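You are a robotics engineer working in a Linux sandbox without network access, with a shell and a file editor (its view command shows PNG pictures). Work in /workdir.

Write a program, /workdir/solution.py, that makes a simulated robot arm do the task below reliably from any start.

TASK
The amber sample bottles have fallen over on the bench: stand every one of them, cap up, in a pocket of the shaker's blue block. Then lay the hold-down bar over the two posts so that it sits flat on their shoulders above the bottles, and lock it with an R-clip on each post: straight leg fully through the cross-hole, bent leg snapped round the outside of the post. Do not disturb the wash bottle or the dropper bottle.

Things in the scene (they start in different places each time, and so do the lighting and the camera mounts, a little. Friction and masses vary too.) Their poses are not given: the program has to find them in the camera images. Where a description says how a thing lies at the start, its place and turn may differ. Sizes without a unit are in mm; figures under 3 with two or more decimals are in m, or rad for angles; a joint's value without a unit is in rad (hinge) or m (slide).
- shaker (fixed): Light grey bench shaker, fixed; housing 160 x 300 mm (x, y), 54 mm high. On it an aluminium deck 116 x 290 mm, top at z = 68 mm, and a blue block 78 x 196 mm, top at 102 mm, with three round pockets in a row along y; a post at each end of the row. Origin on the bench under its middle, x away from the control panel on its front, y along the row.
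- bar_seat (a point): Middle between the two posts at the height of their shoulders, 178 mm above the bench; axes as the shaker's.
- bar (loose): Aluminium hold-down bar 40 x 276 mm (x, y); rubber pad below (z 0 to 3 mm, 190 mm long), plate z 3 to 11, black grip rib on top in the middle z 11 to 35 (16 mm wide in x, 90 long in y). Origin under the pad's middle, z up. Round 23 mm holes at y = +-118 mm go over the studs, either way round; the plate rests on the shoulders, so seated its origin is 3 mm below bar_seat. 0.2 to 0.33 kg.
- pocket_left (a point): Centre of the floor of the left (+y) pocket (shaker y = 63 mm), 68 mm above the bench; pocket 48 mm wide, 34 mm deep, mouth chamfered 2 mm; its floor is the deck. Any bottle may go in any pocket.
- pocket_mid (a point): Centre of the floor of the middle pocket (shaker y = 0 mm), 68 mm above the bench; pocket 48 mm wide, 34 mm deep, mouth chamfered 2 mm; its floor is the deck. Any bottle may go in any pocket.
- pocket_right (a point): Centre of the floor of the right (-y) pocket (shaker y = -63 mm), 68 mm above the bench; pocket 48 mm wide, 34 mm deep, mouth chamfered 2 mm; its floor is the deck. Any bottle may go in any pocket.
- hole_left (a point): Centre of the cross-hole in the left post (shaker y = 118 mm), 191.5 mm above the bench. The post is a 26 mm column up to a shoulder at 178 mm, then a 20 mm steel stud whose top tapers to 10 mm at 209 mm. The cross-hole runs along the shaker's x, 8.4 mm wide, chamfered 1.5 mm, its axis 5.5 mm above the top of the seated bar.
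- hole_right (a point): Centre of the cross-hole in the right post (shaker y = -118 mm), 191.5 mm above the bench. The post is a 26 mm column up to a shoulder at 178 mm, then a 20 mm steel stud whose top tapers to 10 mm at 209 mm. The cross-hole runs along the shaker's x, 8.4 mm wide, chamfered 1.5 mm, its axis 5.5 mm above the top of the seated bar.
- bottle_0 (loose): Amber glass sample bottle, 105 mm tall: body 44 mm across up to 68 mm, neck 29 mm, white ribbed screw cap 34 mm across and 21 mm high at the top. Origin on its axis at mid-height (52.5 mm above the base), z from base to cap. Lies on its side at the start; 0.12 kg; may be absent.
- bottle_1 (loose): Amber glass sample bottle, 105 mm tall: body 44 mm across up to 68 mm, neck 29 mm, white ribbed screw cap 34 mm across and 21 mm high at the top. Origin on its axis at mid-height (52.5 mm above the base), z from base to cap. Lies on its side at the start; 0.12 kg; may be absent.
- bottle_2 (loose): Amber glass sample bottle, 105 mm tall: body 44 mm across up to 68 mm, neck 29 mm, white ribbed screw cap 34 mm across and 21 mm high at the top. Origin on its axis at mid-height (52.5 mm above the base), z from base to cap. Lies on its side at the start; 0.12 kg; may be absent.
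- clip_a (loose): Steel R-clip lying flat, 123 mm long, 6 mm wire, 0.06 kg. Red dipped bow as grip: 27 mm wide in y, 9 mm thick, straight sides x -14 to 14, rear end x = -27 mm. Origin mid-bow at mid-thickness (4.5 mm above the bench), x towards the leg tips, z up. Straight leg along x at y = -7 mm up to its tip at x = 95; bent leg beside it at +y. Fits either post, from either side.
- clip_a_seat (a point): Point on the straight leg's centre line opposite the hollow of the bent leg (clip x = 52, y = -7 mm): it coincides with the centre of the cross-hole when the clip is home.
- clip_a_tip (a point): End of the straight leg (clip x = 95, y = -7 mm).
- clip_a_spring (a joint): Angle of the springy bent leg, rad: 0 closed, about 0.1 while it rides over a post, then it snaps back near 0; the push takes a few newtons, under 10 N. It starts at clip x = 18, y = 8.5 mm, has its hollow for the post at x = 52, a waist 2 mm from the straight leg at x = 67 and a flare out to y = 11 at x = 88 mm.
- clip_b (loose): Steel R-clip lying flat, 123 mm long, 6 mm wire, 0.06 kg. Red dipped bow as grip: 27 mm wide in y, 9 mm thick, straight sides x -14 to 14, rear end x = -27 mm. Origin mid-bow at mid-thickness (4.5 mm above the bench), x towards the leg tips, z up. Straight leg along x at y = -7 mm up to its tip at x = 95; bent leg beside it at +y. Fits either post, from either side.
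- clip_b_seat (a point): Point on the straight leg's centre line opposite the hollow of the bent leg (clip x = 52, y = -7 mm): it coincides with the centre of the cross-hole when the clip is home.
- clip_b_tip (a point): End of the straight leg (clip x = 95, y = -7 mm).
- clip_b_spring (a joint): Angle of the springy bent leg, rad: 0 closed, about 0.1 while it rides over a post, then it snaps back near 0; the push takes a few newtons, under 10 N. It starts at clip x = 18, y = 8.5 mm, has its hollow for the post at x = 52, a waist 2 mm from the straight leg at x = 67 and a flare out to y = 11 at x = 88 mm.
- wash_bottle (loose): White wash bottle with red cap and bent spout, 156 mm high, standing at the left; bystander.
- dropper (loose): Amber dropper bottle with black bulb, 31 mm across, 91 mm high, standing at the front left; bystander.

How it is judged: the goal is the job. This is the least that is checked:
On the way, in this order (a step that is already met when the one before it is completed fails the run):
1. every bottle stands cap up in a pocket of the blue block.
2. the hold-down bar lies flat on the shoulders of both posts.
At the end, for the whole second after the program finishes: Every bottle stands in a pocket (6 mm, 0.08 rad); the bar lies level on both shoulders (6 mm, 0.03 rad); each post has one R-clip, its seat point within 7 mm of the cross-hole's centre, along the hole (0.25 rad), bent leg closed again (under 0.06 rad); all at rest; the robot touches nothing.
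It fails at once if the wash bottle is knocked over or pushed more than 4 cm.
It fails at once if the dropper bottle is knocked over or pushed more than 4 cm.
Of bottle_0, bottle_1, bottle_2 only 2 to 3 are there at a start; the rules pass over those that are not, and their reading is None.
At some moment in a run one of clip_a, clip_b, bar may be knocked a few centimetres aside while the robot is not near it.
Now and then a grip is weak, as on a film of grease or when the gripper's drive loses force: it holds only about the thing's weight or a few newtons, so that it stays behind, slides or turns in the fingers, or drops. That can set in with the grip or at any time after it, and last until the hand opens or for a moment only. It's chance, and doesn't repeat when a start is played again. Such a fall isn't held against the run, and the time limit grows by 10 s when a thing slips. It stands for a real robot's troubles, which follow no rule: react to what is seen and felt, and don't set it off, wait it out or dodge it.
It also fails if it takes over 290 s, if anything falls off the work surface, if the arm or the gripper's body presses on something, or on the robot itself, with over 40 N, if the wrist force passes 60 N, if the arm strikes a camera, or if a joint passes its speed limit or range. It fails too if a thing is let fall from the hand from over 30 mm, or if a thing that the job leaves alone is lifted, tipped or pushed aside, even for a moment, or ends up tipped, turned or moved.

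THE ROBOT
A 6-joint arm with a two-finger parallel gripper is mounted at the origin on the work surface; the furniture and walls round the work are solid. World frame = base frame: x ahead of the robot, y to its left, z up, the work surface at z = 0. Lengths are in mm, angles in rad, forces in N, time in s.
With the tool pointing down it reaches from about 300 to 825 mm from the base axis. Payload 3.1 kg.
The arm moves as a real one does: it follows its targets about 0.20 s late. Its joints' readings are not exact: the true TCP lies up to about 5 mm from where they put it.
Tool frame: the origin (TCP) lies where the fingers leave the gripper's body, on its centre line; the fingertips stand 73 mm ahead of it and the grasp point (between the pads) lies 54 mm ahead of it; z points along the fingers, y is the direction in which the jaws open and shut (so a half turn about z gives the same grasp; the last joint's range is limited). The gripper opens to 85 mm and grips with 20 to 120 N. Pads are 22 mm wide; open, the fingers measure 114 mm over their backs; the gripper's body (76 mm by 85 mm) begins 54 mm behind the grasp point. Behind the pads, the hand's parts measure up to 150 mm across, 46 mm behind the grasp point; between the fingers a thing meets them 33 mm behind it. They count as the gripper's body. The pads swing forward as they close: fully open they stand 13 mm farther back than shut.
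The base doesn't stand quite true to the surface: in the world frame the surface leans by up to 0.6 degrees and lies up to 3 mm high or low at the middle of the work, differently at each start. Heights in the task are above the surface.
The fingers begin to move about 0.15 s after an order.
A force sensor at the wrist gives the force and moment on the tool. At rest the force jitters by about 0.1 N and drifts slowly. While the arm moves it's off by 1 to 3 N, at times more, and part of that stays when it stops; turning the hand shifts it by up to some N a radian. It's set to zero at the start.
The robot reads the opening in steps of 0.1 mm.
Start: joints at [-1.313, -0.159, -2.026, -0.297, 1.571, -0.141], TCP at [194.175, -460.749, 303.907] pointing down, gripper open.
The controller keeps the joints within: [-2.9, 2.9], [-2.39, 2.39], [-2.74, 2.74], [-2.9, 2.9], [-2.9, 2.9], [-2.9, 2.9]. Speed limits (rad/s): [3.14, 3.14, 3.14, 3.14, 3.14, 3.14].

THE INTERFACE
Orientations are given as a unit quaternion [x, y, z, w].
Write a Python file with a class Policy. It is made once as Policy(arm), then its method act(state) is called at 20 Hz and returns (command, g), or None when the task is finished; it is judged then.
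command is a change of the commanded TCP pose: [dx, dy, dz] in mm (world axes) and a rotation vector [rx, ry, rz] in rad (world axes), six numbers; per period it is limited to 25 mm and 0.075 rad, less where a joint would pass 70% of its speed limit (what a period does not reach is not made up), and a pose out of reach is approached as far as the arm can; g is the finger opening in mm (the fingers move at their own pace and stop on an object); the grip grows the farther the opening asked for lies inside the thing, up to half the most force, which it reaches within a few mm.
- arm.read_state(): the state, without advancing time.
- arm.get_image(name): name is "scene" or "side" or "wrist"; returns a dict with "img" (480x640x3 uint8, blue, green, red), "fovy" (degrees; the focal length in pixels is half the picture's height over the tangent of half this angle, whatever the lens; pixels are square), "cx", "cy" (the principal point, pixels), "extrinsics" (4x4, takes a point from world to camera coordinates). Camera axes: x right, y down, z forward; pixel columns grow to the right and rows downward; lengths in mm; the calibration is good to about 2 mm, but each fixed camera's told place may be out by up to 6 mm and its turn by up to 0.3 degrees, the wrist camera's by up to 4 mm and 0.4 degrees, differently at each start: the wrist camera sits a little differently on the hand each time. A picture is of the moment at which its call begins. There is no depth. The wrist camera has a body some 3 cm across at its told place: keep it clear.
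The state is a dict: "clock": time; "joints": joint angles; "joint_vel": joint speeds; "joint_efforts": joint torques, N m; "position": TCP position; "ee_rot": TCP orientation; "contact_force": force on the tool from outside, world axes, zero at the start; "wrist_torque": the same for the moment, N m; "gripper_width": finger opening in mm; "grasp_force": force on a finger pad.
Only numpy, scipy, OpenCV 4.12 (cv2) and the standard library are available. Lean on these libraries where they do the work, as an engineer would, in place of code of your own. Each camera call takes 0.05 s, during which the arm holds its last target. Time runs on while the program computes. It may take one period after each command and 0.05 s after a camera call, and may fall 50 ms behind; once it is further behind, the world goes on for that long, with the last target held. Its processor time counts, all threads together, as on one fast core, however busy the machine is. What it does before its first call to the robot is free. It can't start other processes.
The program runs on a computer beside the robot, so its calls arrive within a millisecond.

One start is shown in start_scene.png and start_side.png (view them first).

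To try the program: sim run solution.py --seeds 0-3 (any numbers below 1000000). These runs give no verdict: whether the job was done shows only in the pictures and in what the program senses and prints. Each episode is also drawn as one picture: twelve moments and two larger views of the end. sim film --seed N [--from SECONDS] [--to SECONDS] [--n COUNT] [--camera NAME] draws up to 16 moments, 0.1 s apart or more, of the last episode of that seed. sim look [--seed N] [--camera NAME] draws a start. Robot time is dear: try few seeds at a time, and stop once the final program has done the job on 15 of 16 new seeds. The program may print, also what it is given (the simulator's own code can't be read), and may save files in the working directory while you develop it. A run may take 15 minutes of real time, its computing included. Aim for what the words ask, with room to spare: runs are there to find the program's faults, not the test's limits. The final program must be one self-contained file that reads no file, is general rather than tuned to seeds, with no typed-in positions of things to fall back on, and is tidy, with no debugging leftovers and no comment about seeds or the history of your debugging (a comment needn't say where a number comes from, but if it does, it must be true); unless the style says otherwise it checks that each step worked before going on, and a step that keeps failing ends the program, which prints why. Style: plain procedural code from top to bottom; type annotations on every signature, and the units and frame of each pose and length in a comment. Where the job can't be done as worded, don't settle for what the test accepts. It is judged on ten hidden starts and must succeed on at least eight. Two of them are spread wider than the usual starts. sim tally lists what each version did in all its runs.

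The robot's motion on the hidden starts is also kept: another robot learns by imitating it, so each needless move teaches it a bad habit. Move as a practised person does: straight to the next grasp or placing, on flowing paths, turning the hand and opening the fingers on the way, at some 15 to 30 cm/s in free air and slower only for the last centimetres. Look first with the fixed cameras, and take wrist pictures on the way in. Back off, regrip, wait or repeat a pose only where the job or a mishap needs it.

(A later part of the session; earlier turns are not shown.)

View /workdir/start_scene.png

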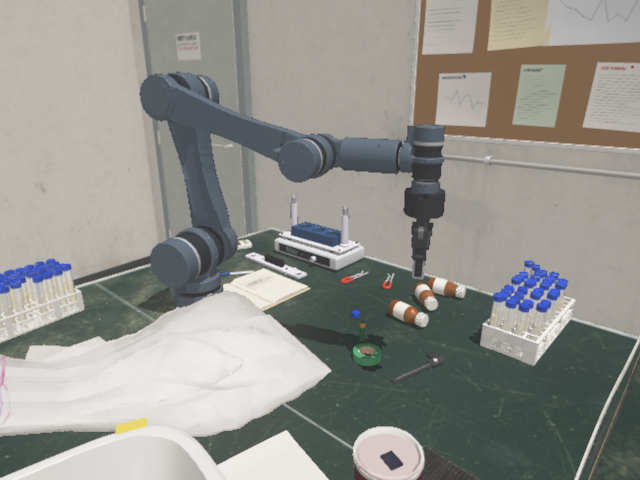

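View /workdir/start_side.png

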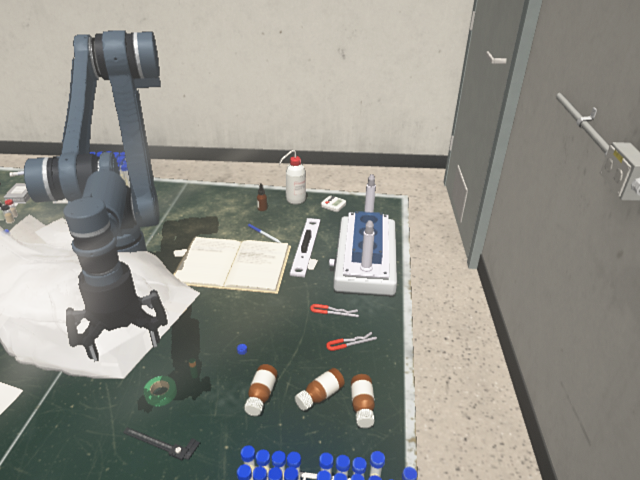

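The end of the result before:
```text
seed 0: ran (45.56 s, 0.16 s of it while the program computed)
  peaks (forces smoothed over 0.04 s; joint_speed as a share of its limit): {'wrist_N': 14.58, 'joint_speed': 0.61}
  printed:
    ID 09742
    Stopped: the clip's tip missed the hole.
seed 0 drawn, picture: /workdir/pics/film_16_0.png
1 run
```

```bash
cd /workdir; python3 rep.py 09742 fi
```

View /workdir/pics/film_16_0.png

View /workdir/a.png

```text
1.96 v2 bottle pick_up/stand_bottle/do_job q=0.80 [ 520.8 -267.6   21.1  -60.9   89.9    0.3] d [ 0.9  1.7 -0.4  0.  -0.1  0.3]
2.16 v3 bottle pick_up/stand_bottle/do_job q=0.79 [ 520.7 -267.6   21.1  -61.    89.9    0.2] d [ 0.  -0.2  0.  -0.  -0.  -0.1]
6.36 v4 bottle measure_held/stand_bottle/do_j q=0.59 [ -82.4   -0.5   56.2    0.   -60.6 -179.5] d [ 0.1  0.6 -0.8 -0.   0.6  0.5]
6.36 v4 shaker measure_shaker/stand_bottle/do q=0.88 [605.8 119.1  -0.   -6.8   0.1   0.1] d [-0.9 -1.4 -0.  -0.4  0.1  0.1]
7.16 v5 bottle measure_held/stand_bottle/do_j q=0.65 [ -83.4   -0.3   56.9    0.   -61.  -180. ] d [ 0.1 -0.2 -1.2 -0.   0.3 -0.4]
7.16 v5 shaker measure_shaker/stand_bottle/do q=0.87 [605.9 119.   -0.4  -6.8   0.1   0.1] d [ 0.1 -0.  -0.4  0.   0.   0. ]
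12.56 v6 bottle pick_up/stand_bottle/do_job q=0.69 [ 411.4 -238.4   21.7  -82.2   89.9    1.4] d [ 0.3  0.8 -1.  -0.  -0.1  1.8]
12.76 v7 bottle pick_up/stand_bottle/do_job q=0.76 [ 411.9 -238.7   21.8  -82.    89.9    1.9] d [-0.1  0.4  0.3  0.   0.   0.2]
16.51 v8 bottle measure_held/stand_bottle/do_j q=0.74 [ -82.7   -0.4   56.6    0.1  -60.7 -179.9] d [ 0.4  0.5 -1.3 -0.   0.6  0.2]
16.51 v8 shaker measure_shaker/stand_bottle/do q=0.88 [606.6 119.1  -0.1  -6.8   0.1   0.2] d [ 0.7  0.1  0.3 -0.   0.   0. ]
17.31 v9 bottle measure_held/stand_bottle/do_j q=0.74 [ -83.5   -0.3   56.6    0.   -61.2 -179.9] d [-0.5 -0.  -0.7  0.   0.5 -0. ]
17.31 v9 shaker measure_shaker/stand_bottle/do q=0.83 [606.4 119.4  -0.2  -6.8   0.1   0.2] d [-0.2  0.2 -0.1  0.  -0.   0. ]
22.21 v10 bottle pick_up/stand_bottle/do_job q=0.73 [ 641.6 -213.6   20.5  -97.6   89.9    0.4] d [ 1.5  0.7 -1.6  0.  -0.1  0.4]
22.41 v11 bottle pick_up/stand_bottle/do_job q=0.79 [ 641.8 -213.8   20.9  -97.6   89.9    0.5] d [-0.4  0.3  0.2 -0.   0.   0.1]
26.16 v12 bottle measure_held/stand_bottle/do_j q=0.33 [-81.9   0.4  55.9   0.1 -60.5 179.6] d [ 0.  -0.1 -0.3  0.   0.5 -0.3]
26.16 v12 shaker measure_shaker/stand_bottle/do q=0.86 [606.7 119.9  -0.1  -6.9   0.1   0.2] d [ 0.2  0.6  0.1 -0.   0.   0. ]
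26.96 v13 bottle measure_held/stand_bottle/do_j q=0.72 [ -82.9   -0.6   56.4    0.1  -60.7 -179.8] d [-0.   1.  -1.2 -0.   0.2  0.5]
26.96 v13 shaker measure_shaker/stand_bottle/do q=0.00 [606.7 119.9  -0.1  -6.9   0.1   0.2] d [ 0.  0. -0.  0.  0. -0.]
31.66 v14 bar_ou pick_up/lay_bar/do_job q=0.77 [458.8 221.5   2.2 177.2   0.   -0.1] d [-0.   1.4  2.2  0.7  0.  -0.1]
31.86 v15 bar_ou pick_up/lay_bar/do_job q=0.74 [458.5 221.1   2.4 177.2   0.   -0.1] d [ 0.3  0.4  0.2 -0.   0.  -0. ]
34.71 v16 bar_ou measure_held/lay_bar/do_job q=0.49 [  0.2   0.1  33.4  90.    0.1 180. ] d [-0.1  0.1 -0.   0.  -0.  -0.1]
34.71 v16 shaker measure_shaker/lay_bar/do_job q=1.00 [607.2 119.8  -0.   -7.    0.1   0.2] d [ 0.6 -0.   0.  -0.1  0.   0. ]
35.01 v17 shaker measure_shaker/lay_bar/do_job q=1.00 [607.7 119.8  -0.   -7.1   0.1   0.2] d [ 0.5  0.  -0.  -0.1  0.  -0. ]
39.11 v18 clip_o pick_up/lock_post/do_job q=1.00 [ 582.7 -138.8    4.7  -19.9    0.     0. ] d [-0.2  0.3  0.2 -0.7  0.   0. ]
39.31 v19 clip_o pick_up/lock_post/do_job q=0.99 [ 582.8 -139.1    5.   -19.9    0.     0. ] d [ 0.2 -0.2  0.4 -0.   0.   0. ]
40.76 v20 clip_o measure_held/lock_post/do_job q=0.97 [  -0.7   -0.    16.1    0.3   -0.1 -180. ] d [ 0.6 -0.  -0.1 -0.3  0.  -0. ]
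43.46 v21 clip_o measure_held/lock_post/do_job q=0.59 [  -0.7    0.    16.     0.4   -0.1 -180. ] d [ 0.  -0.   0.1 -0.1  0.   0. ]
43.46 v21 shaker measure_shaker/lock_post/do_jo q=0.81 [606.2 117.6  -0.1  -7.    0.1   0.2] d [-1.3 -2.4 -0.   0.1 -0.   0. ]
```

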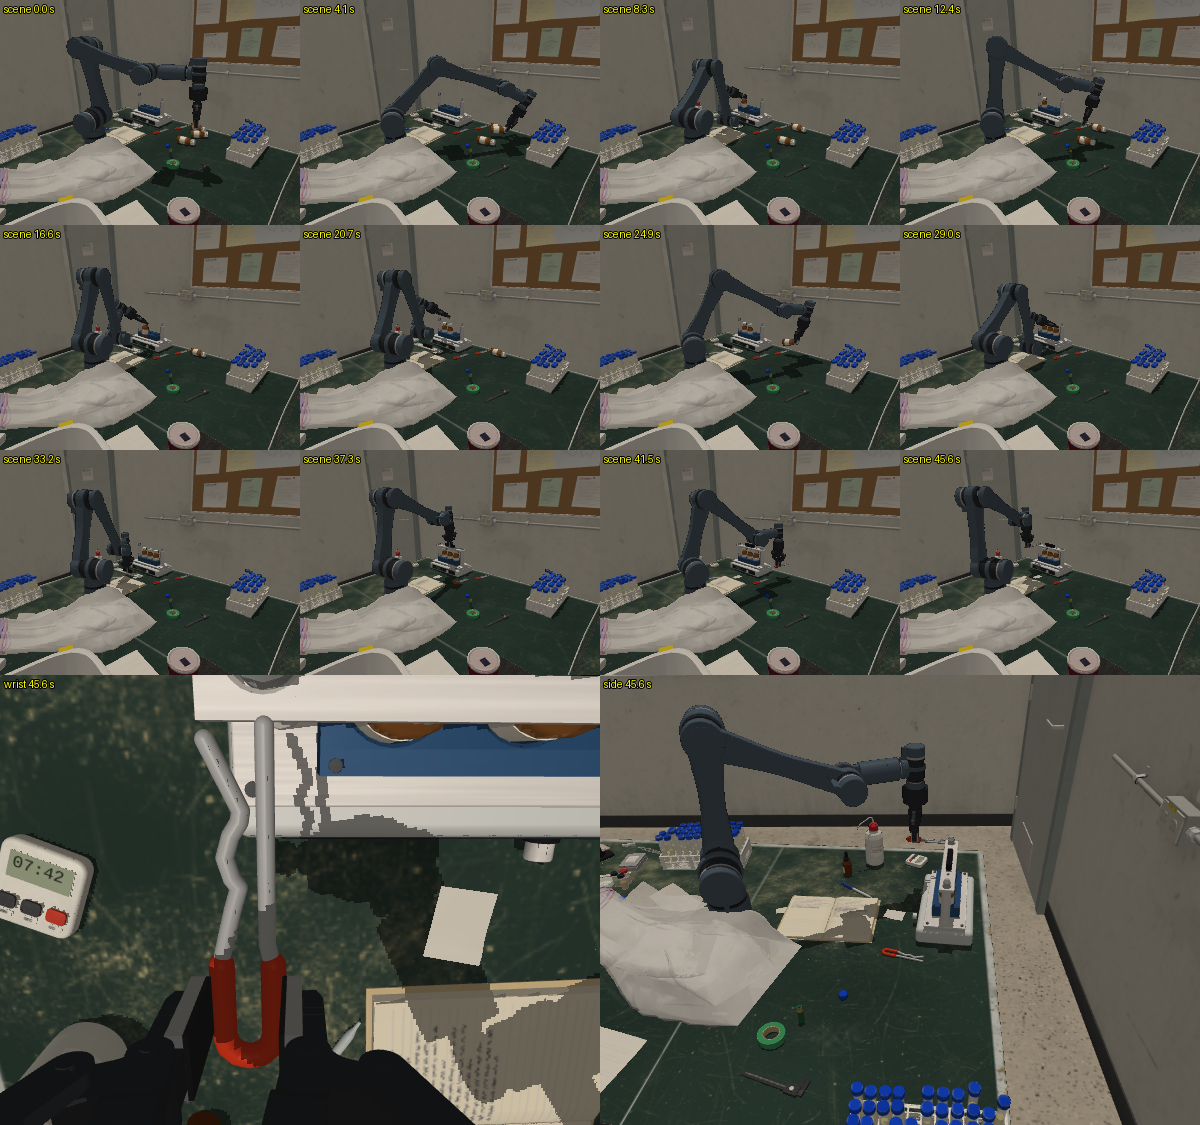

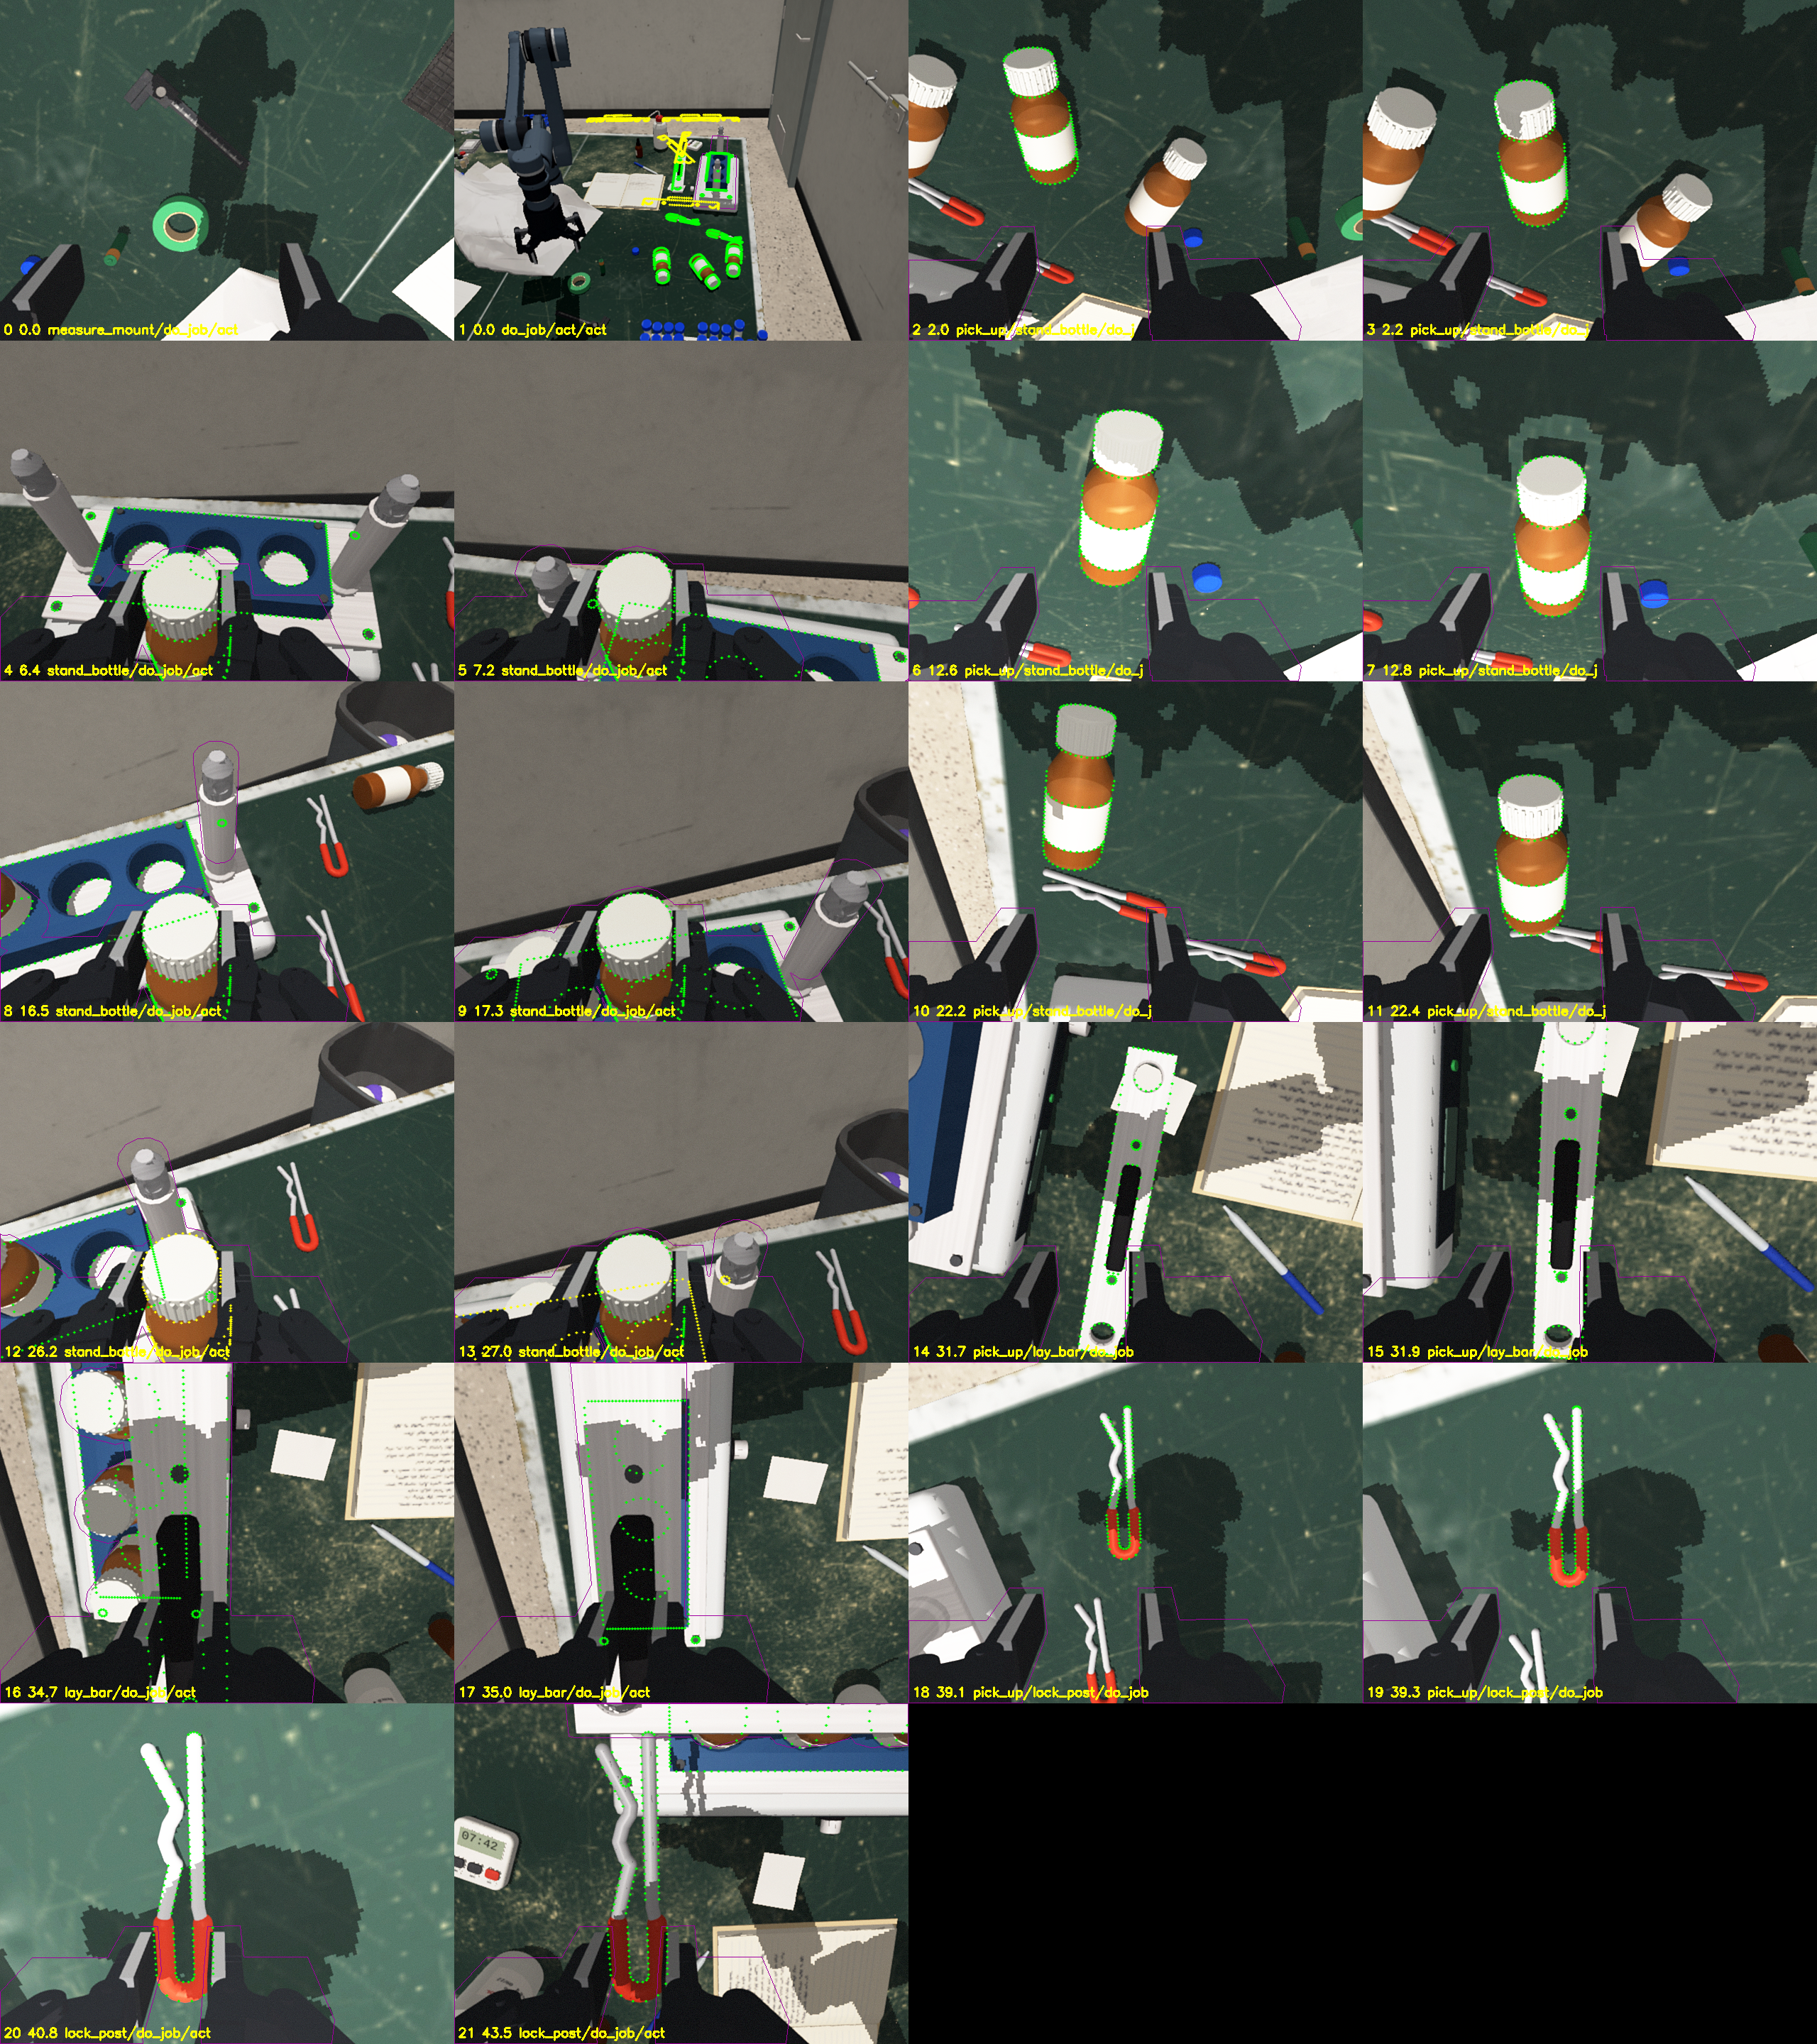

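```bash
cd /workdir; python3 rep.py 09742 s 2.4 4.2 | cut -c1-110; echo; python3 rep.py 09742 s 7.3 10.2| cut -c1-110; echo;  python3 rep.py 09742 s 35.3 37.9| cut -c1-110; echo; python3 rep.py 09742 s 39.8 41.5| cut -c1-110; python3 rep.py 09742 s 43.3 46| cut -c1-110
```

```text
2.41 [ 565.7 -349.7   82.2] [  2.5  -4.2 -32.6] F [0.2 0.1 2.8] w52.0 g0 pick_up:755 feel_way:571
2.46 [ 567.  -350.7   76.3] [  1.1  -3.3 -34.7] F [-1.  -0.   2.3] w52.0 g0 pick_up:755 feel_way:571
2.51 [ 568.6 -352.    70.7] [ -0.5  -2.  -35.3] F [-1.4 -0.5  1.9] w52.0 g0 pick_up:755 feel_way:571
2.56 [ 570.6 -353.2   65.5] [ -2.5  -0.7 -33.5] F [-0.4 -0.4  3.9] w52.0 g0 pick_up:755 feel_way:571
2.61 [ 571.4 -353.7   58.8] [ -3.2  -0.3 -28.6] F [-0.3 -0.7  3.3] w52.0 g0 pick_up:755 feel_way:571
2.66 [ 570.8 -353.1   50.7] [ -2.6  -0.8 -21.9] F [-0.4 -0.2  2.3] w52.0 g0 pick_up:755 feel_way:571
2.71 [ 570.1 -352.4   43.6] [ -1.9  -1.5 -15.3] F [-0.9  0.3  1.3] w52.0 g0 pick_up:755 feel_way:571
2.76 [ 569.9 -352.1   38.6] [ -1.8  -1.8 -10.4] F [-0.2  0.5  1.6] w52.0 g0 pick_up:755 feel_way:571
2.81 [ 569.8 -352.3   35.3] [-1.7 -1.7 -7. ] F [-0.3 -0.1  2.3] w52.0 g0 pick_up:755 feel_way:571
2.86 [ 569.5 -352.7   33. ] [-1.4 -1.2 -4.7] F [-0.6 -0.4  2.6] w52.0 g0 pick_up:755 feel_way:571
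2.91 [ 569.2 -353.2   31.4] [-1.1 -0.8 -3.1] F [-0.4 -0.4  2.5] w52.0 g0 pick_up:755 feel_way:571
2.96 [ 569.  -353.5   30.5] [-0.8 -0.5 -2.2] F [-0.6 -0.1  2.8] w52.0 g0 pick_up:755 feel_way:571
3.01 [ 568.8 -353.7   29.9] [-0.7 -0.2 -1.6] F [-0.7 -0.4  2.8] w52.0 g0 pick_up:755 feel_way:571
3.06 [ 568.7 -353.9   29.5] [-0.6 -0.1 -1.2] F [-0.4 -0.2  2.8] w52.0 g0 pick_up:755 feel_way:571
3.11 [ 568.5 -354.    29.2] [-0.4  0.  -0.9] F [-0.3  0.1  2.7] w52.0 g0 pick_up:755 feel_way:571
3.16 [ 568.4 -354.1   29. ] [-0.3  0.1 -0.7] F [-0.5 -0.2  2.5] w52.0 g0 pick_up:755 feel_way:571
3.21 [ 568.4 -354.1   28.8] [-0.2  0.1 -0.6] F [-0.5 -0.3  2.7] w52.0 g0 pick_up:755 feel_way:571
3.26 [ 568.3 -354.1   28.7] [-0.2  0.1 -0.4] F [-0.4 -0.1  2.8] w52.0 g0 pick_up:757 close_on:580
3.31 [ 568.2 -354.1   28.6] [-0.1  0.1 -0.3] F [-0.4 -0.3  2.7] w52.0 g0 pick_up:757 close_on:580
3.36 [ 568.2 -354.1   28.5] [-0.1  0.1 -0.3] F [-0.5 -0.3  2.7] w52.0 g0 pick_up:757 close_on:580
3.41 [ 568.2 -354.1   28.5] [-0.1  0.1 -0.2] F [-0.6 -0.3  2.8] w52.0 g0 pick_up:757 close_on:580
3.46 [ 568.2 -354.1   28.4] [-0.1  0.1 -0.2] F [-0.6 -0.1  2.8] w46.1 g0 pick_up:757 close_on:580
3.51 [ 568.2 -354.    28.4] [-0.   0.1 -0.1] F [-0.5 -0.1  2.7] w38.7 g0 pick_up:757 close_on:580
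3.56 [ 568.2 -354.1   28.4] [-0.1  0.1 -0.2] F [-0.4 -0.9  5.2] w32.0 g61 pick_up:757 close_on:580
3.61 [ 568.3 -354.1   28.6] [-0.1  0.2 -0.3] F [-0.6 -0.7  4.5] w32.0 g60 pick_up:757 close_on:580
3.66 [ 568.3 -354.1   28.6] [-0.1  0.2  1.5] F [-0.2 -0.2  4.4] w32.0 g60 stand_bottle:814 glide:540
3.71 [ 568.3 -354.1   28.6] [-0.2  0.1  6.2] F [-0.5 -0.7  4.5] w32.0 g60 stand_bottle:814 glide:540
3.76 [ 568.3 -354.1   28.6] [-0.1  0.2 13.4] F [-0.2 -0.4  4.6] w32.0 g60 stand_bottle:814 glide:540
3.81 [ 568.3 -354.1   28.6] [-0.1  0.1 22.1] F [-0.5 -0.5  4.4] w32.0 g60 stand_bottle:814 glide:540
3.86 [ 568.  -353.9   28.6] [ 0.1 -0.  31.8] F [ 1.1 -1.4  4.6] w32.0 g60 stand_bottle:814 glide:540
3.91 [ 566.  -352.3   28.6] [ 2.1 -1.2 41.8] F [ 0.  -0.4  0.7] w32.0 g60 stand_bottle:822 glide:540
3.96 [ 564.1 -350.5   30.7] [ 3.8 -1.4 49.5] F [-1.2  0.7 -1.1] w32.0 g60 stand_bottle:822 glide:540
4.01 [ 564.1 -350.5   37.5] [ 3.5  1.1 51.4] F [-1.   0.8 -0.5] w32.0 g60 stand_bottle:822 glide:540
4.06 [ 565.3 -351.7   48.1] [ 1.9  5.9 47.9] F [-0.3 -0.8  1.8] w32.0 g60 stand_bottle:822 glide:540
4.11 [ 566.5 -352.6   59.7] [ 0.2 11.2 41. ] F [ 0.3 -0.8  2.2] w32.0 g60 stand_bottle:822 glide:540
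4.16 [ 566.8 -352.8   70.6] [-0.7 16.7 32. ] F [-0.6 -1.7  1.3] w32.0 g60 stand_bottle:822 glide:540

7.31 [600.6 182.1 226.6] [  3.8  -1.5 -14. ] F [-3.1 -2.8 -5.5] w32.0 g60 stand_bottle:830 glide:540
7.36 [602.1 182.  225. ] [  2.1  -1.7 -14.9] F [-3.5 -3.  -4.5] w32.0 g60 stand_bottle:832 feel_way:571
7.41 [603.3 181.9 221.7] [  1.   -1.5 -12.6] F [-3.8 -2.4 -4.8] w32.0 g60 stand_bottle:832 feel_way:571
7.46 [604.  181.4 217.7] [  0.3  -1.1 -10. ] F [-3.4 -2.4 -6. ] w32.0 g60 stand_bottle:832 feel_way:571
7.51 [604.2 181.2 214.9] [ 0.1 -0.8 -9. ] F [-3.6 -2.7 -5.8] w32.0 g60 stand_bottle:832 feel_way:571
7.56 [604.2 181.  212.6] [ 0.  -0.6 -8.9] F [-3.4 -2.7 -5.8] w32.0 g60 stand_bottle:832 feel_way:571
7.61 [604.3 180.8 210.6] [-0.  -0.4 -9.4] F [-3.5 -2.9 -5.9] w32.0 g60 stand_bottle:832 feel_way:571
7.66 [604.3 180.7 208.8] [ -0.1  -0.3 -10.3] F [-3.7 -3.  -5.6] w32.0 g60 stand_bottle:832 feel_way:571
7.71 [604.4 180.6 206.9] [ -0.1  -0.2 -11.2] F [-3.6 -2.6 -5.5] w32.0 g60 stand_bottle:832 feel_way:571
7.76 [604.4 180.6 204.8] [ -0.1  -0.2 -12.1] F [-3.6 -2.7 -5.2] w32.0 g60 stand_bottle:832 feel_way:571
7.81 [604.4 180.6 202.5] [ -0.1  -0.1 -12.8] F [-3.3 -2.7 -5.6] w32.0 g60 stand_bottle:832 feel_way:571
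7.86 [604.4 180.5 200. ] [ -0.1  -0.1 -13.2] F [-3.2 -2.9 -5.1] w32.0 g60 stand_bottle:832 feel_way:571
7.91 [604.4 180.5 197.4] [ -0.1  -0.1 -13.4] F [-3.6 -2.3 -5.1] w32.0 g60 stand_bottle:832 feel_way:571
7.96 [604.4 180.5 194.6] [ -0.1  -0.1 -13.4] F [-3.6 -2.8 -5.5] w32.0 g60 stand_bottle:832 feel_way:571
8.01 [604.3 180.5 191.7] [ -0.1  -0.1 -13. ] F [-3.7 -3.1 -5.6] w32.0 g60 stand_bottle:832 feel_way:571
8.06 [604.3 180.5 188.9] [ -0.1  -0.1 -12.3] F [-3.5 -2.7 -5.8] w32.0 g60 stand_bottle:832 feel_way:571
8.11 [604.3 180.5 186.1] [ -0.1  -0.  -11.3] F [-3.5 -3.  -5.3] w32.0 g60 stand_bottle:832 feel_way:571
8.16 [604.3 180.5 183.4] [ -0.1  -0.  -10. ] F [-3.9 -3.  -5.6] w32.0 g60 stand_bottle:832 feel_way:571
8.21 [604.3 180.5 180.9] [-0.1 -0.  -8.4] F [-4.  -2.6 -5.4] w32.0 g60 stand_bottle:832 feel_way:571
8.26 [604.3 180.5 178.7] [-0.1 -0.  -6.4] F [-3.2 -3.1 -5.7] w32.0 g60 stand_bottle:832 feel_way:571
8.31 [604.3 180.5 176.7] [-0.1 -0.  -4.5] F [-3.6 -3.1 -5.7] w32.0 g60 stand_bottle:832 feel_way:571
8.36 [604.3 180.5 175.2] [-0. -0. -3.] F [-3.6 -3.5 -5.7] w32.0 g60 stand_bottle:832 feel_way:571
8.41 [604.3 180.5 174.1] [-0.  -0.  -1.9] F [-3.6 -3.  -5.6] w32.0 g60 stand_bottle:832 feel_way:571
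8.46 [604.3 180.5 173.4] [-0.  -0.  -1.2] F [-3.6 -2.9 -5.6] w32.0 g60 stand_bottle:832 feel_way:571
8.51 [604.3 180.5 173. ] [-0.  -0.  -0.8] F [-3.5 -2.7 -5.7] w32.0 g60 stand_bottle:832 feel_way:571
8.56 [604.3 180.5 172.8] [-0.  -0.  -0.5] F [-3.4 -2.9 -5.5] w32.0 g60 stand_bottle:832 feel_way:571
8.61 [604.3 180.5 172.6] [-0.  -0.  -0.5] F [-3.5 -3.  -5.7] w32.0 g60 stand_bottle:834 feel_way:571
8.66 [604.3 180.5 172.5] [-0.  -0.  -0.6] F [-3.5 -3.  -5.7] w32.0 g60 stand_bottle:834 feel_way:571
8.71 [604.3 180.5 172.5] [-0.  -0.  -0.8] F [-3.5 -3.  -5.5] w32.0 g60 stand_bottle:834 feel_way:571
8.76 [604.3 180.5 172.4] [-0.  -0.  -1.2] F [-3.4 -2.8 -5.5] w32.0 g60 stand_bottle:834 feel_way:571
8.81 [604.3 180.5 172.3] [-0.  -0.  -1.6] F [-3.5 -2.9 -5.6] w32.0 g60 stand_bottle:834 feel_way:571
8.86 [604.3 180.5 172.1] [-0.  -0.  -1.9] F [-3.6 -2.9 -5.7] w32.0 g60 stand_bottle:834 feel_way:571
8.91 [604.3 180.5 171.8] [-0.  -0.  -2.2] F [-3.5 -3.  -5.5] w32.0 g60 stand_bottle:834 feel_way:571
8.96 [604.2 180.5 171.4] [-0.  -0.  -2.5] F [-3.6 -3.1 -5.5] w32.0 g60 stand_bottle:834 feel_way:571
9.01 [604.2 180.5 170.9] [-0.  -0.  -2.6] F [-3.5 -3.  -5.3] w32.0 g60 stand_bottle:834 feel_way:571
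9.06 [604.2 180.5 170.4] [-0.  -0.  -2.6] F [-3.8 -3.1 -5.5] w32.0 g60 stand_bottle:834 feel_way:571
9.11 [604.2 180.5 169.9] [-0.  -0.  -2.6] F [-3.7 -3.1 -5.5] w32.0 g60 stand_bottle:834 feel_way:571
9.16 [604.2 180.5 169.3] [-0.  -0.  -2.5] F [-3.4 -2.9 -5.5] w32.0 g60 stand_bottle:834 feel_way:571
9.21 [604.2 180.5 168.8] [-0.  -0.  -2.2] F [-3.7 -3.2 -5.7] w32.0 g60 stand_bottle:834 feel_way:571
9.26 [604.2 180.5 168.2] [-0.  -0.  -1.9] F [-3.5 -3.  -5.5] w32.0 g60 stand_bottle:834 feel_way:571
9.31 [604.2 180.4 167.9] [-0.   0.  -1.7] F [-3.5 -3.1 -4.5] w32.0 g60 stand_bottle:834 feel_way:571
9.36 [604.3 180.5 167.9] [-0.1  0.  -1.6] F [-3.5 -3.  -3.5] w32.0 g60 stand_bottle:834 feel_way:571
9.41 [604.4 180.4 167.9] [-0.1  0.  -1.6] F [-3.6 -3.2 -2.5] w32.0 g60 stand_bottle:834 feel_way:571
9.46 [604.4 180.4 167.8] [-0.2  0.  -1.6] F [-3.6 -3.4 -1.9] w32.0 g60 stand_bottle:834 feel_way:571
9.51 [604.4 180.4 167.8] [-0.2  0.   0. ] F [-3.6 -3.4 -1.3] w32.0 g60 stand_bottle:834 feel_way:565
9.56 [604.4 180.4 167.8] [-0.2  0.   0. ] F [-3.5 -3.3 -0.5] w32.0 g60 stand_bottle:835 open_to:591
9.61 [604.5 180.4 167.8] [-0.2  0.  -0. ] F [-3.5 -3.4 -0.6] w32.0 g60 stand_bottle:835 open_to:591
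9.66 [604.4 180.4 167.8] [-0.2  0.   0. ] F [-3.5 -3.5 -0.6] w32.0 g60 stand_bottle:835 open_to:591
9.71 [604.5 180.4 167.8] [-0.2  0.   0. ] F [-3.5 -3.4 -0.6] w32.0 g60 stand_bottle:835 open_to:591
9.76 [604.3 180.5 167.2] [-0.1 -0.   0.6] F [-3.7 -3.3 -4.5] w37.8 g0 stand_bottle:835 open_to:591
9.81 [604.4 180.5 167.5] [-1.4 -0.1  1.5] F [-3.4 -3.1 -4.2] w42.8 g0 stand_bottle:837 glide:540
9.86 [604.3 180.5 167.2] [-4.8 -0.3  5. ] F [-3.8 -3.  -4.7] w43.0 g0 stand_bottle:837 glide:540
9.91 [604.5 180.5 167.3] [-9.9 -0.7  9.6] F [-3.4 -2.8 -4. ] w43.0 g0 stand_bottle:837 glide:540
9.96 [603.9 180.3 166.7] [-15.2  -0.9  15.7] F [-3.5 -3.  -5.3] w43.0 g0 stand_bottle:837 glide:540
10.01 [602.2 180.  167.5] [-19.9  -0.9  20.9] F [-3.5 -2.4 -5.6] w43.0 g0 stand_bottle:837 glide:540
10.06 [599.7 179.4 169.9] [-23.5  -0.7  25.9] F [-3.  -1.9 -4.9] w43.0 g0 travel:729 glide:540
10.11 [596.3 178.3 173.4] [-25.4   0.   31.9] F [-2.9 -3.3 -5. ] w43.0 g0 travel:729 glide:540
10.16 [592.  177.5 177.9] [-25.2   0.1  37.7] F [-3.5 -2.3 -5.8] w43.0 g0 travel:731 glide:540

35.31 [606.6 118.2 245.2] [ 1.   1.  -4.8] F [ 2.5 -1.3 -1.9] w14.6 g62 lay_bar:863 feel_way:571
35.36 [607.2 118.3 244.9] [ 0.5  1.  -6.3] F [ 2.9 -1.5 -2.2] w14.6 g62 lay_bar:863 feel_way:571
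35.41 [607.9 118.4 244.8] [-0.2  0.9 -8.2] F [ 2.9 -1.4 -2.4] w14.6 g62 lay_bar:863 feel_way:571
35.46 [608.7 118.5 244.7] [ -1.    0.7 -10.2] F [ 2.7 -1.6 -2.2] w14.6 g62 lay_bar:863 feel_way:571
35.51 [609.6 118.6 244.6] [ -1.8   0.7 -12.3] F [ 3.1 -1.6 -1.8] w14.6 g62 lay_bar:863 feel_way:571
35.56 [610.  118.7 243.8] [ -2.3   0.6 -13.7] F [ 3.4 -1.8 -1.2] w14.6 g62 lay_bar:863 feel_way:571
35.61 [609.8 118.7 241.3] [ -2.    0.6 -13.5] F [ 2.9 -1.4 -1.7] w14.6 g62 lay_bar:863 feel_way:571
35.66 [609.3 118.6 238.2] [ -1.4   0.6 -12.6] F [ 3.2 -1.4 -2.2] w14.6 g62 lay_bar:863 feel_way:571
35.71 [608.9 118.7 235.4] [ -1.    0.6 -12. ] F [ 2.8 -1.2 -2.5] w14.6 g62 lay_bar:863 feel_way:571
35.76 [608.7 118.6 232.9] [ -0.8   0.6 -11.6] F [ 3.6 -1.2 -2.5] w14.6 g62 lay_bar:863 feel_way:571
35.81 [608.6 118.6 230.5] [ -0.7   0.6 -11. ] F [ 3.5 -0.9 -2.5] w14.6 g62 lay_bar:863 feel_way:571
35.86 [608.5 118.6 228. ] [ -0.5   0.6 -10.4] F [ 2.8 -1.  -2.3] w14.6 g62 lay_bar:863 feel_way:571
35.91 [608.4 118.6 225.7] [-0.4  0.7 -9.6] F [ 3.1 -1.6 -2.3] w14.6 g62 lay_bar:863 feel_way:571
35.96 [608.3 118.6 223.5] [-0.3  0.6 -8.8] F [ 3.1 -1.4 -2.2] w14.6 g62 lay_bar:863 feel_way:571
36.01 [608.3 118.6 221.4] [-0.2  0.7 -7.8] F [ 3.1 -1.4 -2. ] w14.6 g62 lay_bar:863 feel_way:571
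36.06 [608.2 118.6 219.5] [-0.2  0.7 -6.6] F [ 3.2 -1.2 -2. ] w14.6 g62 lay_bar:863 feel_way:571
36.11 [608.2 118.6 217.8] [-0.2  0.7 -5.4] F [ 2.9 -1.4 -2.2] w14.6 g62 lay_bar:863 feel_way:571
36.16 [608.2 118.6 216.3] [-0.2  0.7 -4. ] F [ 2.8 -1.3 -2.5] w14.6 g62 lay_bar:863 feel_way:571
36.21 [608.2 118.6 215. ] [-0.1  0.7 -2.7] F [ 2.9 -1.7 -2.5] w14.6 g62 lay_bar:863 feel_way:571
36.26 [608.2 118.6 214.1] [-0.1  0.7 -1.8] F [ 2.8 -1.4 -2.7] w14.6 g62 lay_bar:863 feel_way:571
36.31 [608.2 118.6 213.5] [-0.1  0.7 -1.1] F [ 3.  -1.5 -2.4] w14.6 g62 lay_bar:863 feel_way:571
36.36 [608.2 118.6 213.1] [-0.1  0.6 -0.8] F [ 2.8 -1.8 -2.5] w14.6 g62 lay_bar:863 feel_way:571
36.41 [608.1 118.9 212.8] [-0.1  0.4 -0.5] F [ 2.9 -1.1 -2.6] w14.6 g62 lay_bar:863 feel_way:571
36.46 [608.1 119.2 212.7] [-0.1  0.1 -0.5] F [ 3.  -1.4 -2.3] w14.6 g62 lay_bar:865 feel_way:571
36.51 [608.1 119.3 212.6] [-0.1  0.  -0.6] F [ 3.  -1.6 -2.2] w14.6 g62 lay_bar:865 feel_way:571
36.56 [608.1 119.3 212.6] [-0.1  0.  -0.8] F [ 3.1 -1.6 -2.2] w14.6 g62 lay_bar:865 feel_way:571
36.61 [608.1 119.3 212.5] [-0.1  0.  -1.1] F [ 3.  -1.6 -2.2] w14.6 g62 lay_bar:865 feel_way:571
36.66 [608.1 119.3 212.4] [-0.1  0.  -1.5] F [ 3.  -1.6 -2.1] w14.6 g62 lay_bar:865 feel_way:571
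36.71 [608.1 119.3 212.2] [-0.1  0.  -1.8] F [ 2.9 -1.6 -2.2] w14.6 g62 lay_bar:865 feel_way:571
36.76 [608.1 119.3 211.9] [-0.   0.  -2.1] F [ 2.9 -1.6 -2.1] w14.6 g62 lay_bar:865 feel_way:571
36.81 [608.1 119.3 211.6] [-0.   0.  -2.3] F [ 3.  -1.7 -2.1] w14.6 g62 lay_bar:865 feel_way:571
36.86 [608.1 119.3 211.2] [-0.   0.  -2.5] F [ 2.9 -1.7 -2. ] w14.6 g62 lay_bar:865 feel_way:571
36.91 [608.1 119.3 210.7] [-0.   0.  -2.6] F [ 3.2 -1.9 -2.1] w14.6 g62 lay_bar:865 feel_way:571
36.96 [608.1 119.3 210.2] [-0.   0.  -2.7] F [ 3.1 -1.9 -1.8] w14.6 g62 lay_bar:865 feel_way:571
37.01 [608.1 119.3 209.7] [-0.   0.  -2.7] F [ 3.3 -1.9 -1.9] w14.6 g62 lay_bar:865 feel_way:571
37.06 [608.1 119.3 209.1] [-0.1  0.  -2.7] F [ 1.6 -2.5  2. ] w14.6 g63 lay_bar:865 feel_way:571
37.11 [608.2 119.3 209.1] [-0.2  0.  -3.1] F [-0.9 -3.   3.1] w14.6 g63 lay_bar:865 feel_way:571
37.16 [608.3 119.3 209.1] [-0.3  0.   0. ] F [-3.1 -3.1  5.5] w14.6 g63 lay_bar:865 feel_way:565
37.21 [608.4 119.3 209.1] [-0.4  0.   0. ] F [-5.7 -3.7  8.1] w14.6 g64 lay_bar:866 open_to:591
37.26 [608.4 119.3 209.1] [-0.4  0.   0. ] F [-6.2 -3.7  8.5] w14.6 g64 lay_bar:866 open_to:591
37.31 [608.4 119.3 209.1] [-0.4  0.   0. ] F [-6.1 -3.8  8.3] w14.6 g64 lay_bar:866 open_to:591
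37.36 [608.4 119.3 209.1] [-0.4  0.   0. ] F [-6.1 -3.7  8.3] w14.6 g64 lay_bar:866 open_to:591
37.41 [608.3 119.5 208.2] [-0.3 -0.2  0.9] F [ 3.8 -1.3 -0.2] w20.5 g0 lay_bar:866 open_to:591
37.46 [608.4 119.6 208.7] [-0.4 -0.4  0.5] F [ 3.7 -1.4  0.3] w27.8 g0 lay_bar:866 open_to:591
37.51 [608.5 119.7 208.9] [-0.5 -0.4  1.9] F [ 3.7 -1.4  1. ] w31.8 g0 travel:729 glide:540
37.56 [608.2 119.6 208.2] [-0.2 -0.3  7.2] F [ 3.2 -1.3 -0.8] w32.0 g0 travel:729 glide:540
37.61 [608.3 119.6 208.8] [-0.4 -1.3 13. ] F [ 3.3 -1.4  0.8] w32.0 g0 travel:731 glide:540
37.66 [607.5 119.6 207.9] [ 0.1 -4.1 21.3] F [ 3.  -1.6  0.7] w32.0 g0 travel:731 glide:540
37.71 [606.  119.4 206.2] [ 1.3 -8.4 30.5] F [ 3.  -1.5 -1.1] w38.0 g0 travel:731 glide:540
37.76 [605.3 119.4 207.6] [  1.4 -14.4  35.6] F [ 2.8 -1.6 -1.8] w44.3 g0 travel:731 glide:540
37.81 [605.5 119.3 213.3] [  0.5 -21.8  34.6] F [ 2.8 -1.1 -0.7] w45.0 g0 travel:731 glide:540
37.86 [605.9 119.1 221.1] [ -0.7 -30.3  28.9] F [ 2.6 -1.3  0.6] w45.0 g0 travel:731 glide:540

39.81 [ 587.1 -137.6   36.3] [ -3.3  -1.8 -15.7] F [-6.  -1.7 -0.4] w45.0 g0 pick_up:755 feel_way:571
39.86 [ 586.5 -137.8   32. ] [ -2.7  -1.6 -11.3] F [-5.1 -1.2 -0.3] w45.0 g0 pick_up:755 feel_way:571
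39.91 [ 585.9 -138.    28.5] [-2.1 -1.4 -7.9] F [-4.8 -1.2  0.2] w45.0 g0 pick_up:755 feel_way:571
39.96 [ 585.4 -138.3   26. ] [-1.7 -1.2 -5.4] F [-5.4 -1.  -0.2] w45.0 g0 pick_up:755 feel_way:571
40.01 [ 585.  -138.6   24.3] [-1.3 -0.8 -3.7] F [-5.2 -1.1 -0.2] w45.0 g0 pick_up:755 feel_way:571
40.06 [ 584.8 -138.9   23.2] [-1.  -0.5 -2.6] F [-5.2 -0.9 -0.2] w45.0 g0 pick_up:755 feel_way:571
40.11 [ 584.6 -139.1   22.5] [-0.8 -0.4 -1.8] F [-5.3 -1.2  0. ] w45.0 g0 pick_up:755 feel_way:571
40.16 [ 584.4 -139.2   22. ] [-0.7 -0.2 -1.3] F [-5.3 -1.1  0.1] w45.0 g0 pick_up:755 feel_way:571
40.21 [ 584.3 -139.3   21.6] [-0.5 -0.1 -1. ] F [-5.  -1.1  0.1] w45.0 g0 pick_up:755 feel_way:571
40.26 [ 584.2 -139.3   21.4] [-0.4 -0.1 -0.7] F [-5.2 -1.   0.2] w45.0 g0 pick_up:755 feel_way:571
40.31 [ 584.1 -139.4   21.2] [-0.3 -0.  -0.5] F [-5.1 -1.   0. ] w45.0 g0 pick_up:755 feel_way:571
40.36 [ 584.  -139.4   21.1] [-0.3 -0.  -0.4] F [-5.1 -1.   0.1] w45.0 g0 pick_up:757 close_on:580
40.41 [ 584.  -139.4   21. ] [-0.2  0.  -0.3] F [-5.2 -1.   0.1] w45.0 g0 pick_up:757 close_on:580
40.46 [ 583.9 -139.4   20.9] [-0.1  0.  -0.2] F [-5.1 -0.9  0.2] w45.0 g0 pick_up:757 close_on:580
40.51 [ 583.9 -139.4   20.8] [-0.1  0.  -0.2] F [-5.1 -1.1  0.2] w45.0 g0 pick_up:757 close_on:580
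40.56 [ 583.9 -139.4   20.8] [-0.1  0.  -0.1] F [-5.  -1.   0.2] w39.1 g0 pick_up:757 close_on:580
40.61 [ 583.8 -139.4   20.7] [-0.1  0.  -0.1] F [-5.1 -1.   0. ] w31.7 g0 pick_up:757 close_on:580
40.66 [ 583.9 -139.5   20.9] [-0.2  0.1 -0.3] F [-6.  -0.9  4.2] w24.8 g55 pick_up:757 close_on:580
40.71 [ 584.  -139.5   21. ] [-0.3  0.1 -0.3] F [-4.7 -1.3  3.2] w24.7 g60 pick_up:757 close_on:580
40.76 [ 584.1 -139.5   21.1] [-0.3  0.1  0.9] F [-5.  -1.1  1.3] w24.7 g60 lock_post:882 glide:540
40.86 [ 584.1 -139.5   21. ] [-0.3  0.1  4.6] F [-5.1 -0.9  1.6] w24.7 g60 lock_post:882 glide:540
40.91 [ 584.  -139.5   21. ] [-0.3  0.1 10.5] F [-5.1 -1.1  1.6] w24.7 g60 lock_post:882 glide:540
40.96 [ 584.1 -139.5   21. ] [-0.3  0.1 18.2] F [-5.  -1.   1.7] w24.7 g60 lock_post:882 glide:540
41.01 [ 583.7 -139.5   21.1] [ 0.   0.1 27.7] F [-4.4 -1.2  0.4] w24.7 g60 lock_post:882 glide:540
41.06 [ 582.6 -139.1   22.2] [ 1.1 -0.4 37.5] F [-5.5 -1.3 -2.3] w24.7 g59 lock_post:882 glide:540
41.11 [ 582.3 -138.9   26.5] [ 1.5 -0.5 45.5] F [-5.5 -1.2 -1.5] w24.7 g59 lock_post:882 glide:540
41.16 [ 582.2 -138.9   33.2] [ 1.6 -0.5 52.1] F [-5.  -1.5 -0.9] w24.7 g59 lock_post:882 glide:540
41.21 [ 581.5 -138.6   40.6] [ 2.2 -0.8 58.7] F [-5.4 -0.9 -0.6] w24.7 g59 lock_post:882 glide:540
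41.26 [ 580.4 -138.3   48.9] [ 3.4 -1.2 65. ] F [-5.  -1.4 -0.9] w24.7 g59 lock_post:882 glide:540
41.31 [ 579.7 -137.9   58.6] [ 4.1 -1.5 70.2] F [-4.7 -0.5 -1.8] w24.7 g59 lock_post:882 glide:540
41.36 [ 579.9 -138.    70.4] [ 3.9 -1.4 73.4] F [-5.6 -1.3 -1.3] w24.7 g59 lock_post:882 glide:540
41.41 [ 580.4 -138.2   83.5] [ 3.4 -1.2 75.1] F [-4.7 -1.3 -1.7] w24.7 g59 lock_post:882 glide:540
41.46 [ 580.8 -138.3   97.2] [ 3.  -1.1 75.9] F [-4.3 -1.5 -2.3] w24.7 g59 lock_post:882 glide:540
43.31 [507.6 215.2 244.2] [ -2.5  34.  -23.4] F [-6.  -4.   0.6] w24.7 g59 lock_post:884 glide:540
43.36 [505.8 224.5 241. ] [ -1.3  28.9 -26.6] F [-6.9 -1.4 -0.5] w24.7 g59 lock_post:884 glide:540
43.41 [505.3 233.2 238. ] [ -1.1  23.  -28.2] F [-6.6 -2.6 -0.7] w24.7 g59 lock_post:884 glide:540
43.46 [505.6 240.6 234.8] [ -0.4  16.4 -26.7] F [-5.8 -1.7  0.1] w24.7 g59 lock_post:888 glide:540
43.56 [503.8 251.2 223.6] [  3.8   4.7 -15.6] F [-6.  -1.1 -1.7] w24.7 g59 lock_post:888 glide:540
43.61 [503.5 254.2 219.2] [  6.2   0.6 -11.2] F [-6.3 -1.8 -1.1] w24.7 g59 lock_post:888 glide:540
43.66 [503.9 256.1 216. ] [ 6.1 -1.5 -7.9] F [-6.4 -1.7 -0.4] w24.7 g59 lock_post:888 glide:540
43.71 [505.  256.5 213.5] [ 5.1 -1.9 -5.5] F [-6.1 -2.  -0.7] w24.7 g59 lock_post:890 feel_way:571
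43.76 [506.1 256.4 211.4] [ 4.4 -1.8 -3.4] F [-6.1 -2.2 -0.2] w24.7 g59 lock_post:890 feel_way:571
43.81 [506.5 256.5 209.5] [ 4.4 -2.  -1.5] F [-6.2 -2.2 -0.5] w24.7 g59 lock_post:890 feel_way:571
43.86 [506.9 256.5 208.3] [ 4.7 -2.1 -0.3] F [-6.5 -2.2 -0.5] w24.7 g59 lock_post:890 feel_way:571
43.91 [507.2 256.5 207.4] [ 5.3 -2.2  0.7] F [-6.2 -2.2 -0.4] w24.7 g59 lock_post:890 feel_way:571
43.96 [507.3 256.4 206.5] [ 6.1 -2.2  1.6] F [-6.4 -1.9 -0.3] w24.7 g59 lock_post:890 feel_way:571
44.01 [507.7 255.8 205.5] [ 6.7 -1.7  2.5] F [-6.6 -2.4 -0.5] w24.7 g59 lock_post:890 feel_way:571
44.06 [508.4 255.4 205.2] [ 7.1 -1.4  2.8] F [-6.6 -2.4 -0.9] w24.7 g59 lock_post:890 feel_way:571
44.11 [509.7 255.1 205.6] [ 7.1 -1.4  2.4] F [-8.4 -1.9 -0.3] w24.7 g59 lock_post:890 feel_way:571
44.16 [510.6 255.1 205.8] [ 7.3 -1.5  2.2] F [-11.8  -1.6  -0.1] w24.7 g59 lock_post:890 feel_way:571
44.21 [511.2 255.3 205.5] [-0.1 -0.9  2.5] F [-16.8  -1.7   0.2] w24.7 g59 lock_post:890 feel_way:565
44.26 [511.7 255.5 205. ] [-0.6 -1.1  3. ] F [-21.4  -1.8   0.7] w24.7 g60
```

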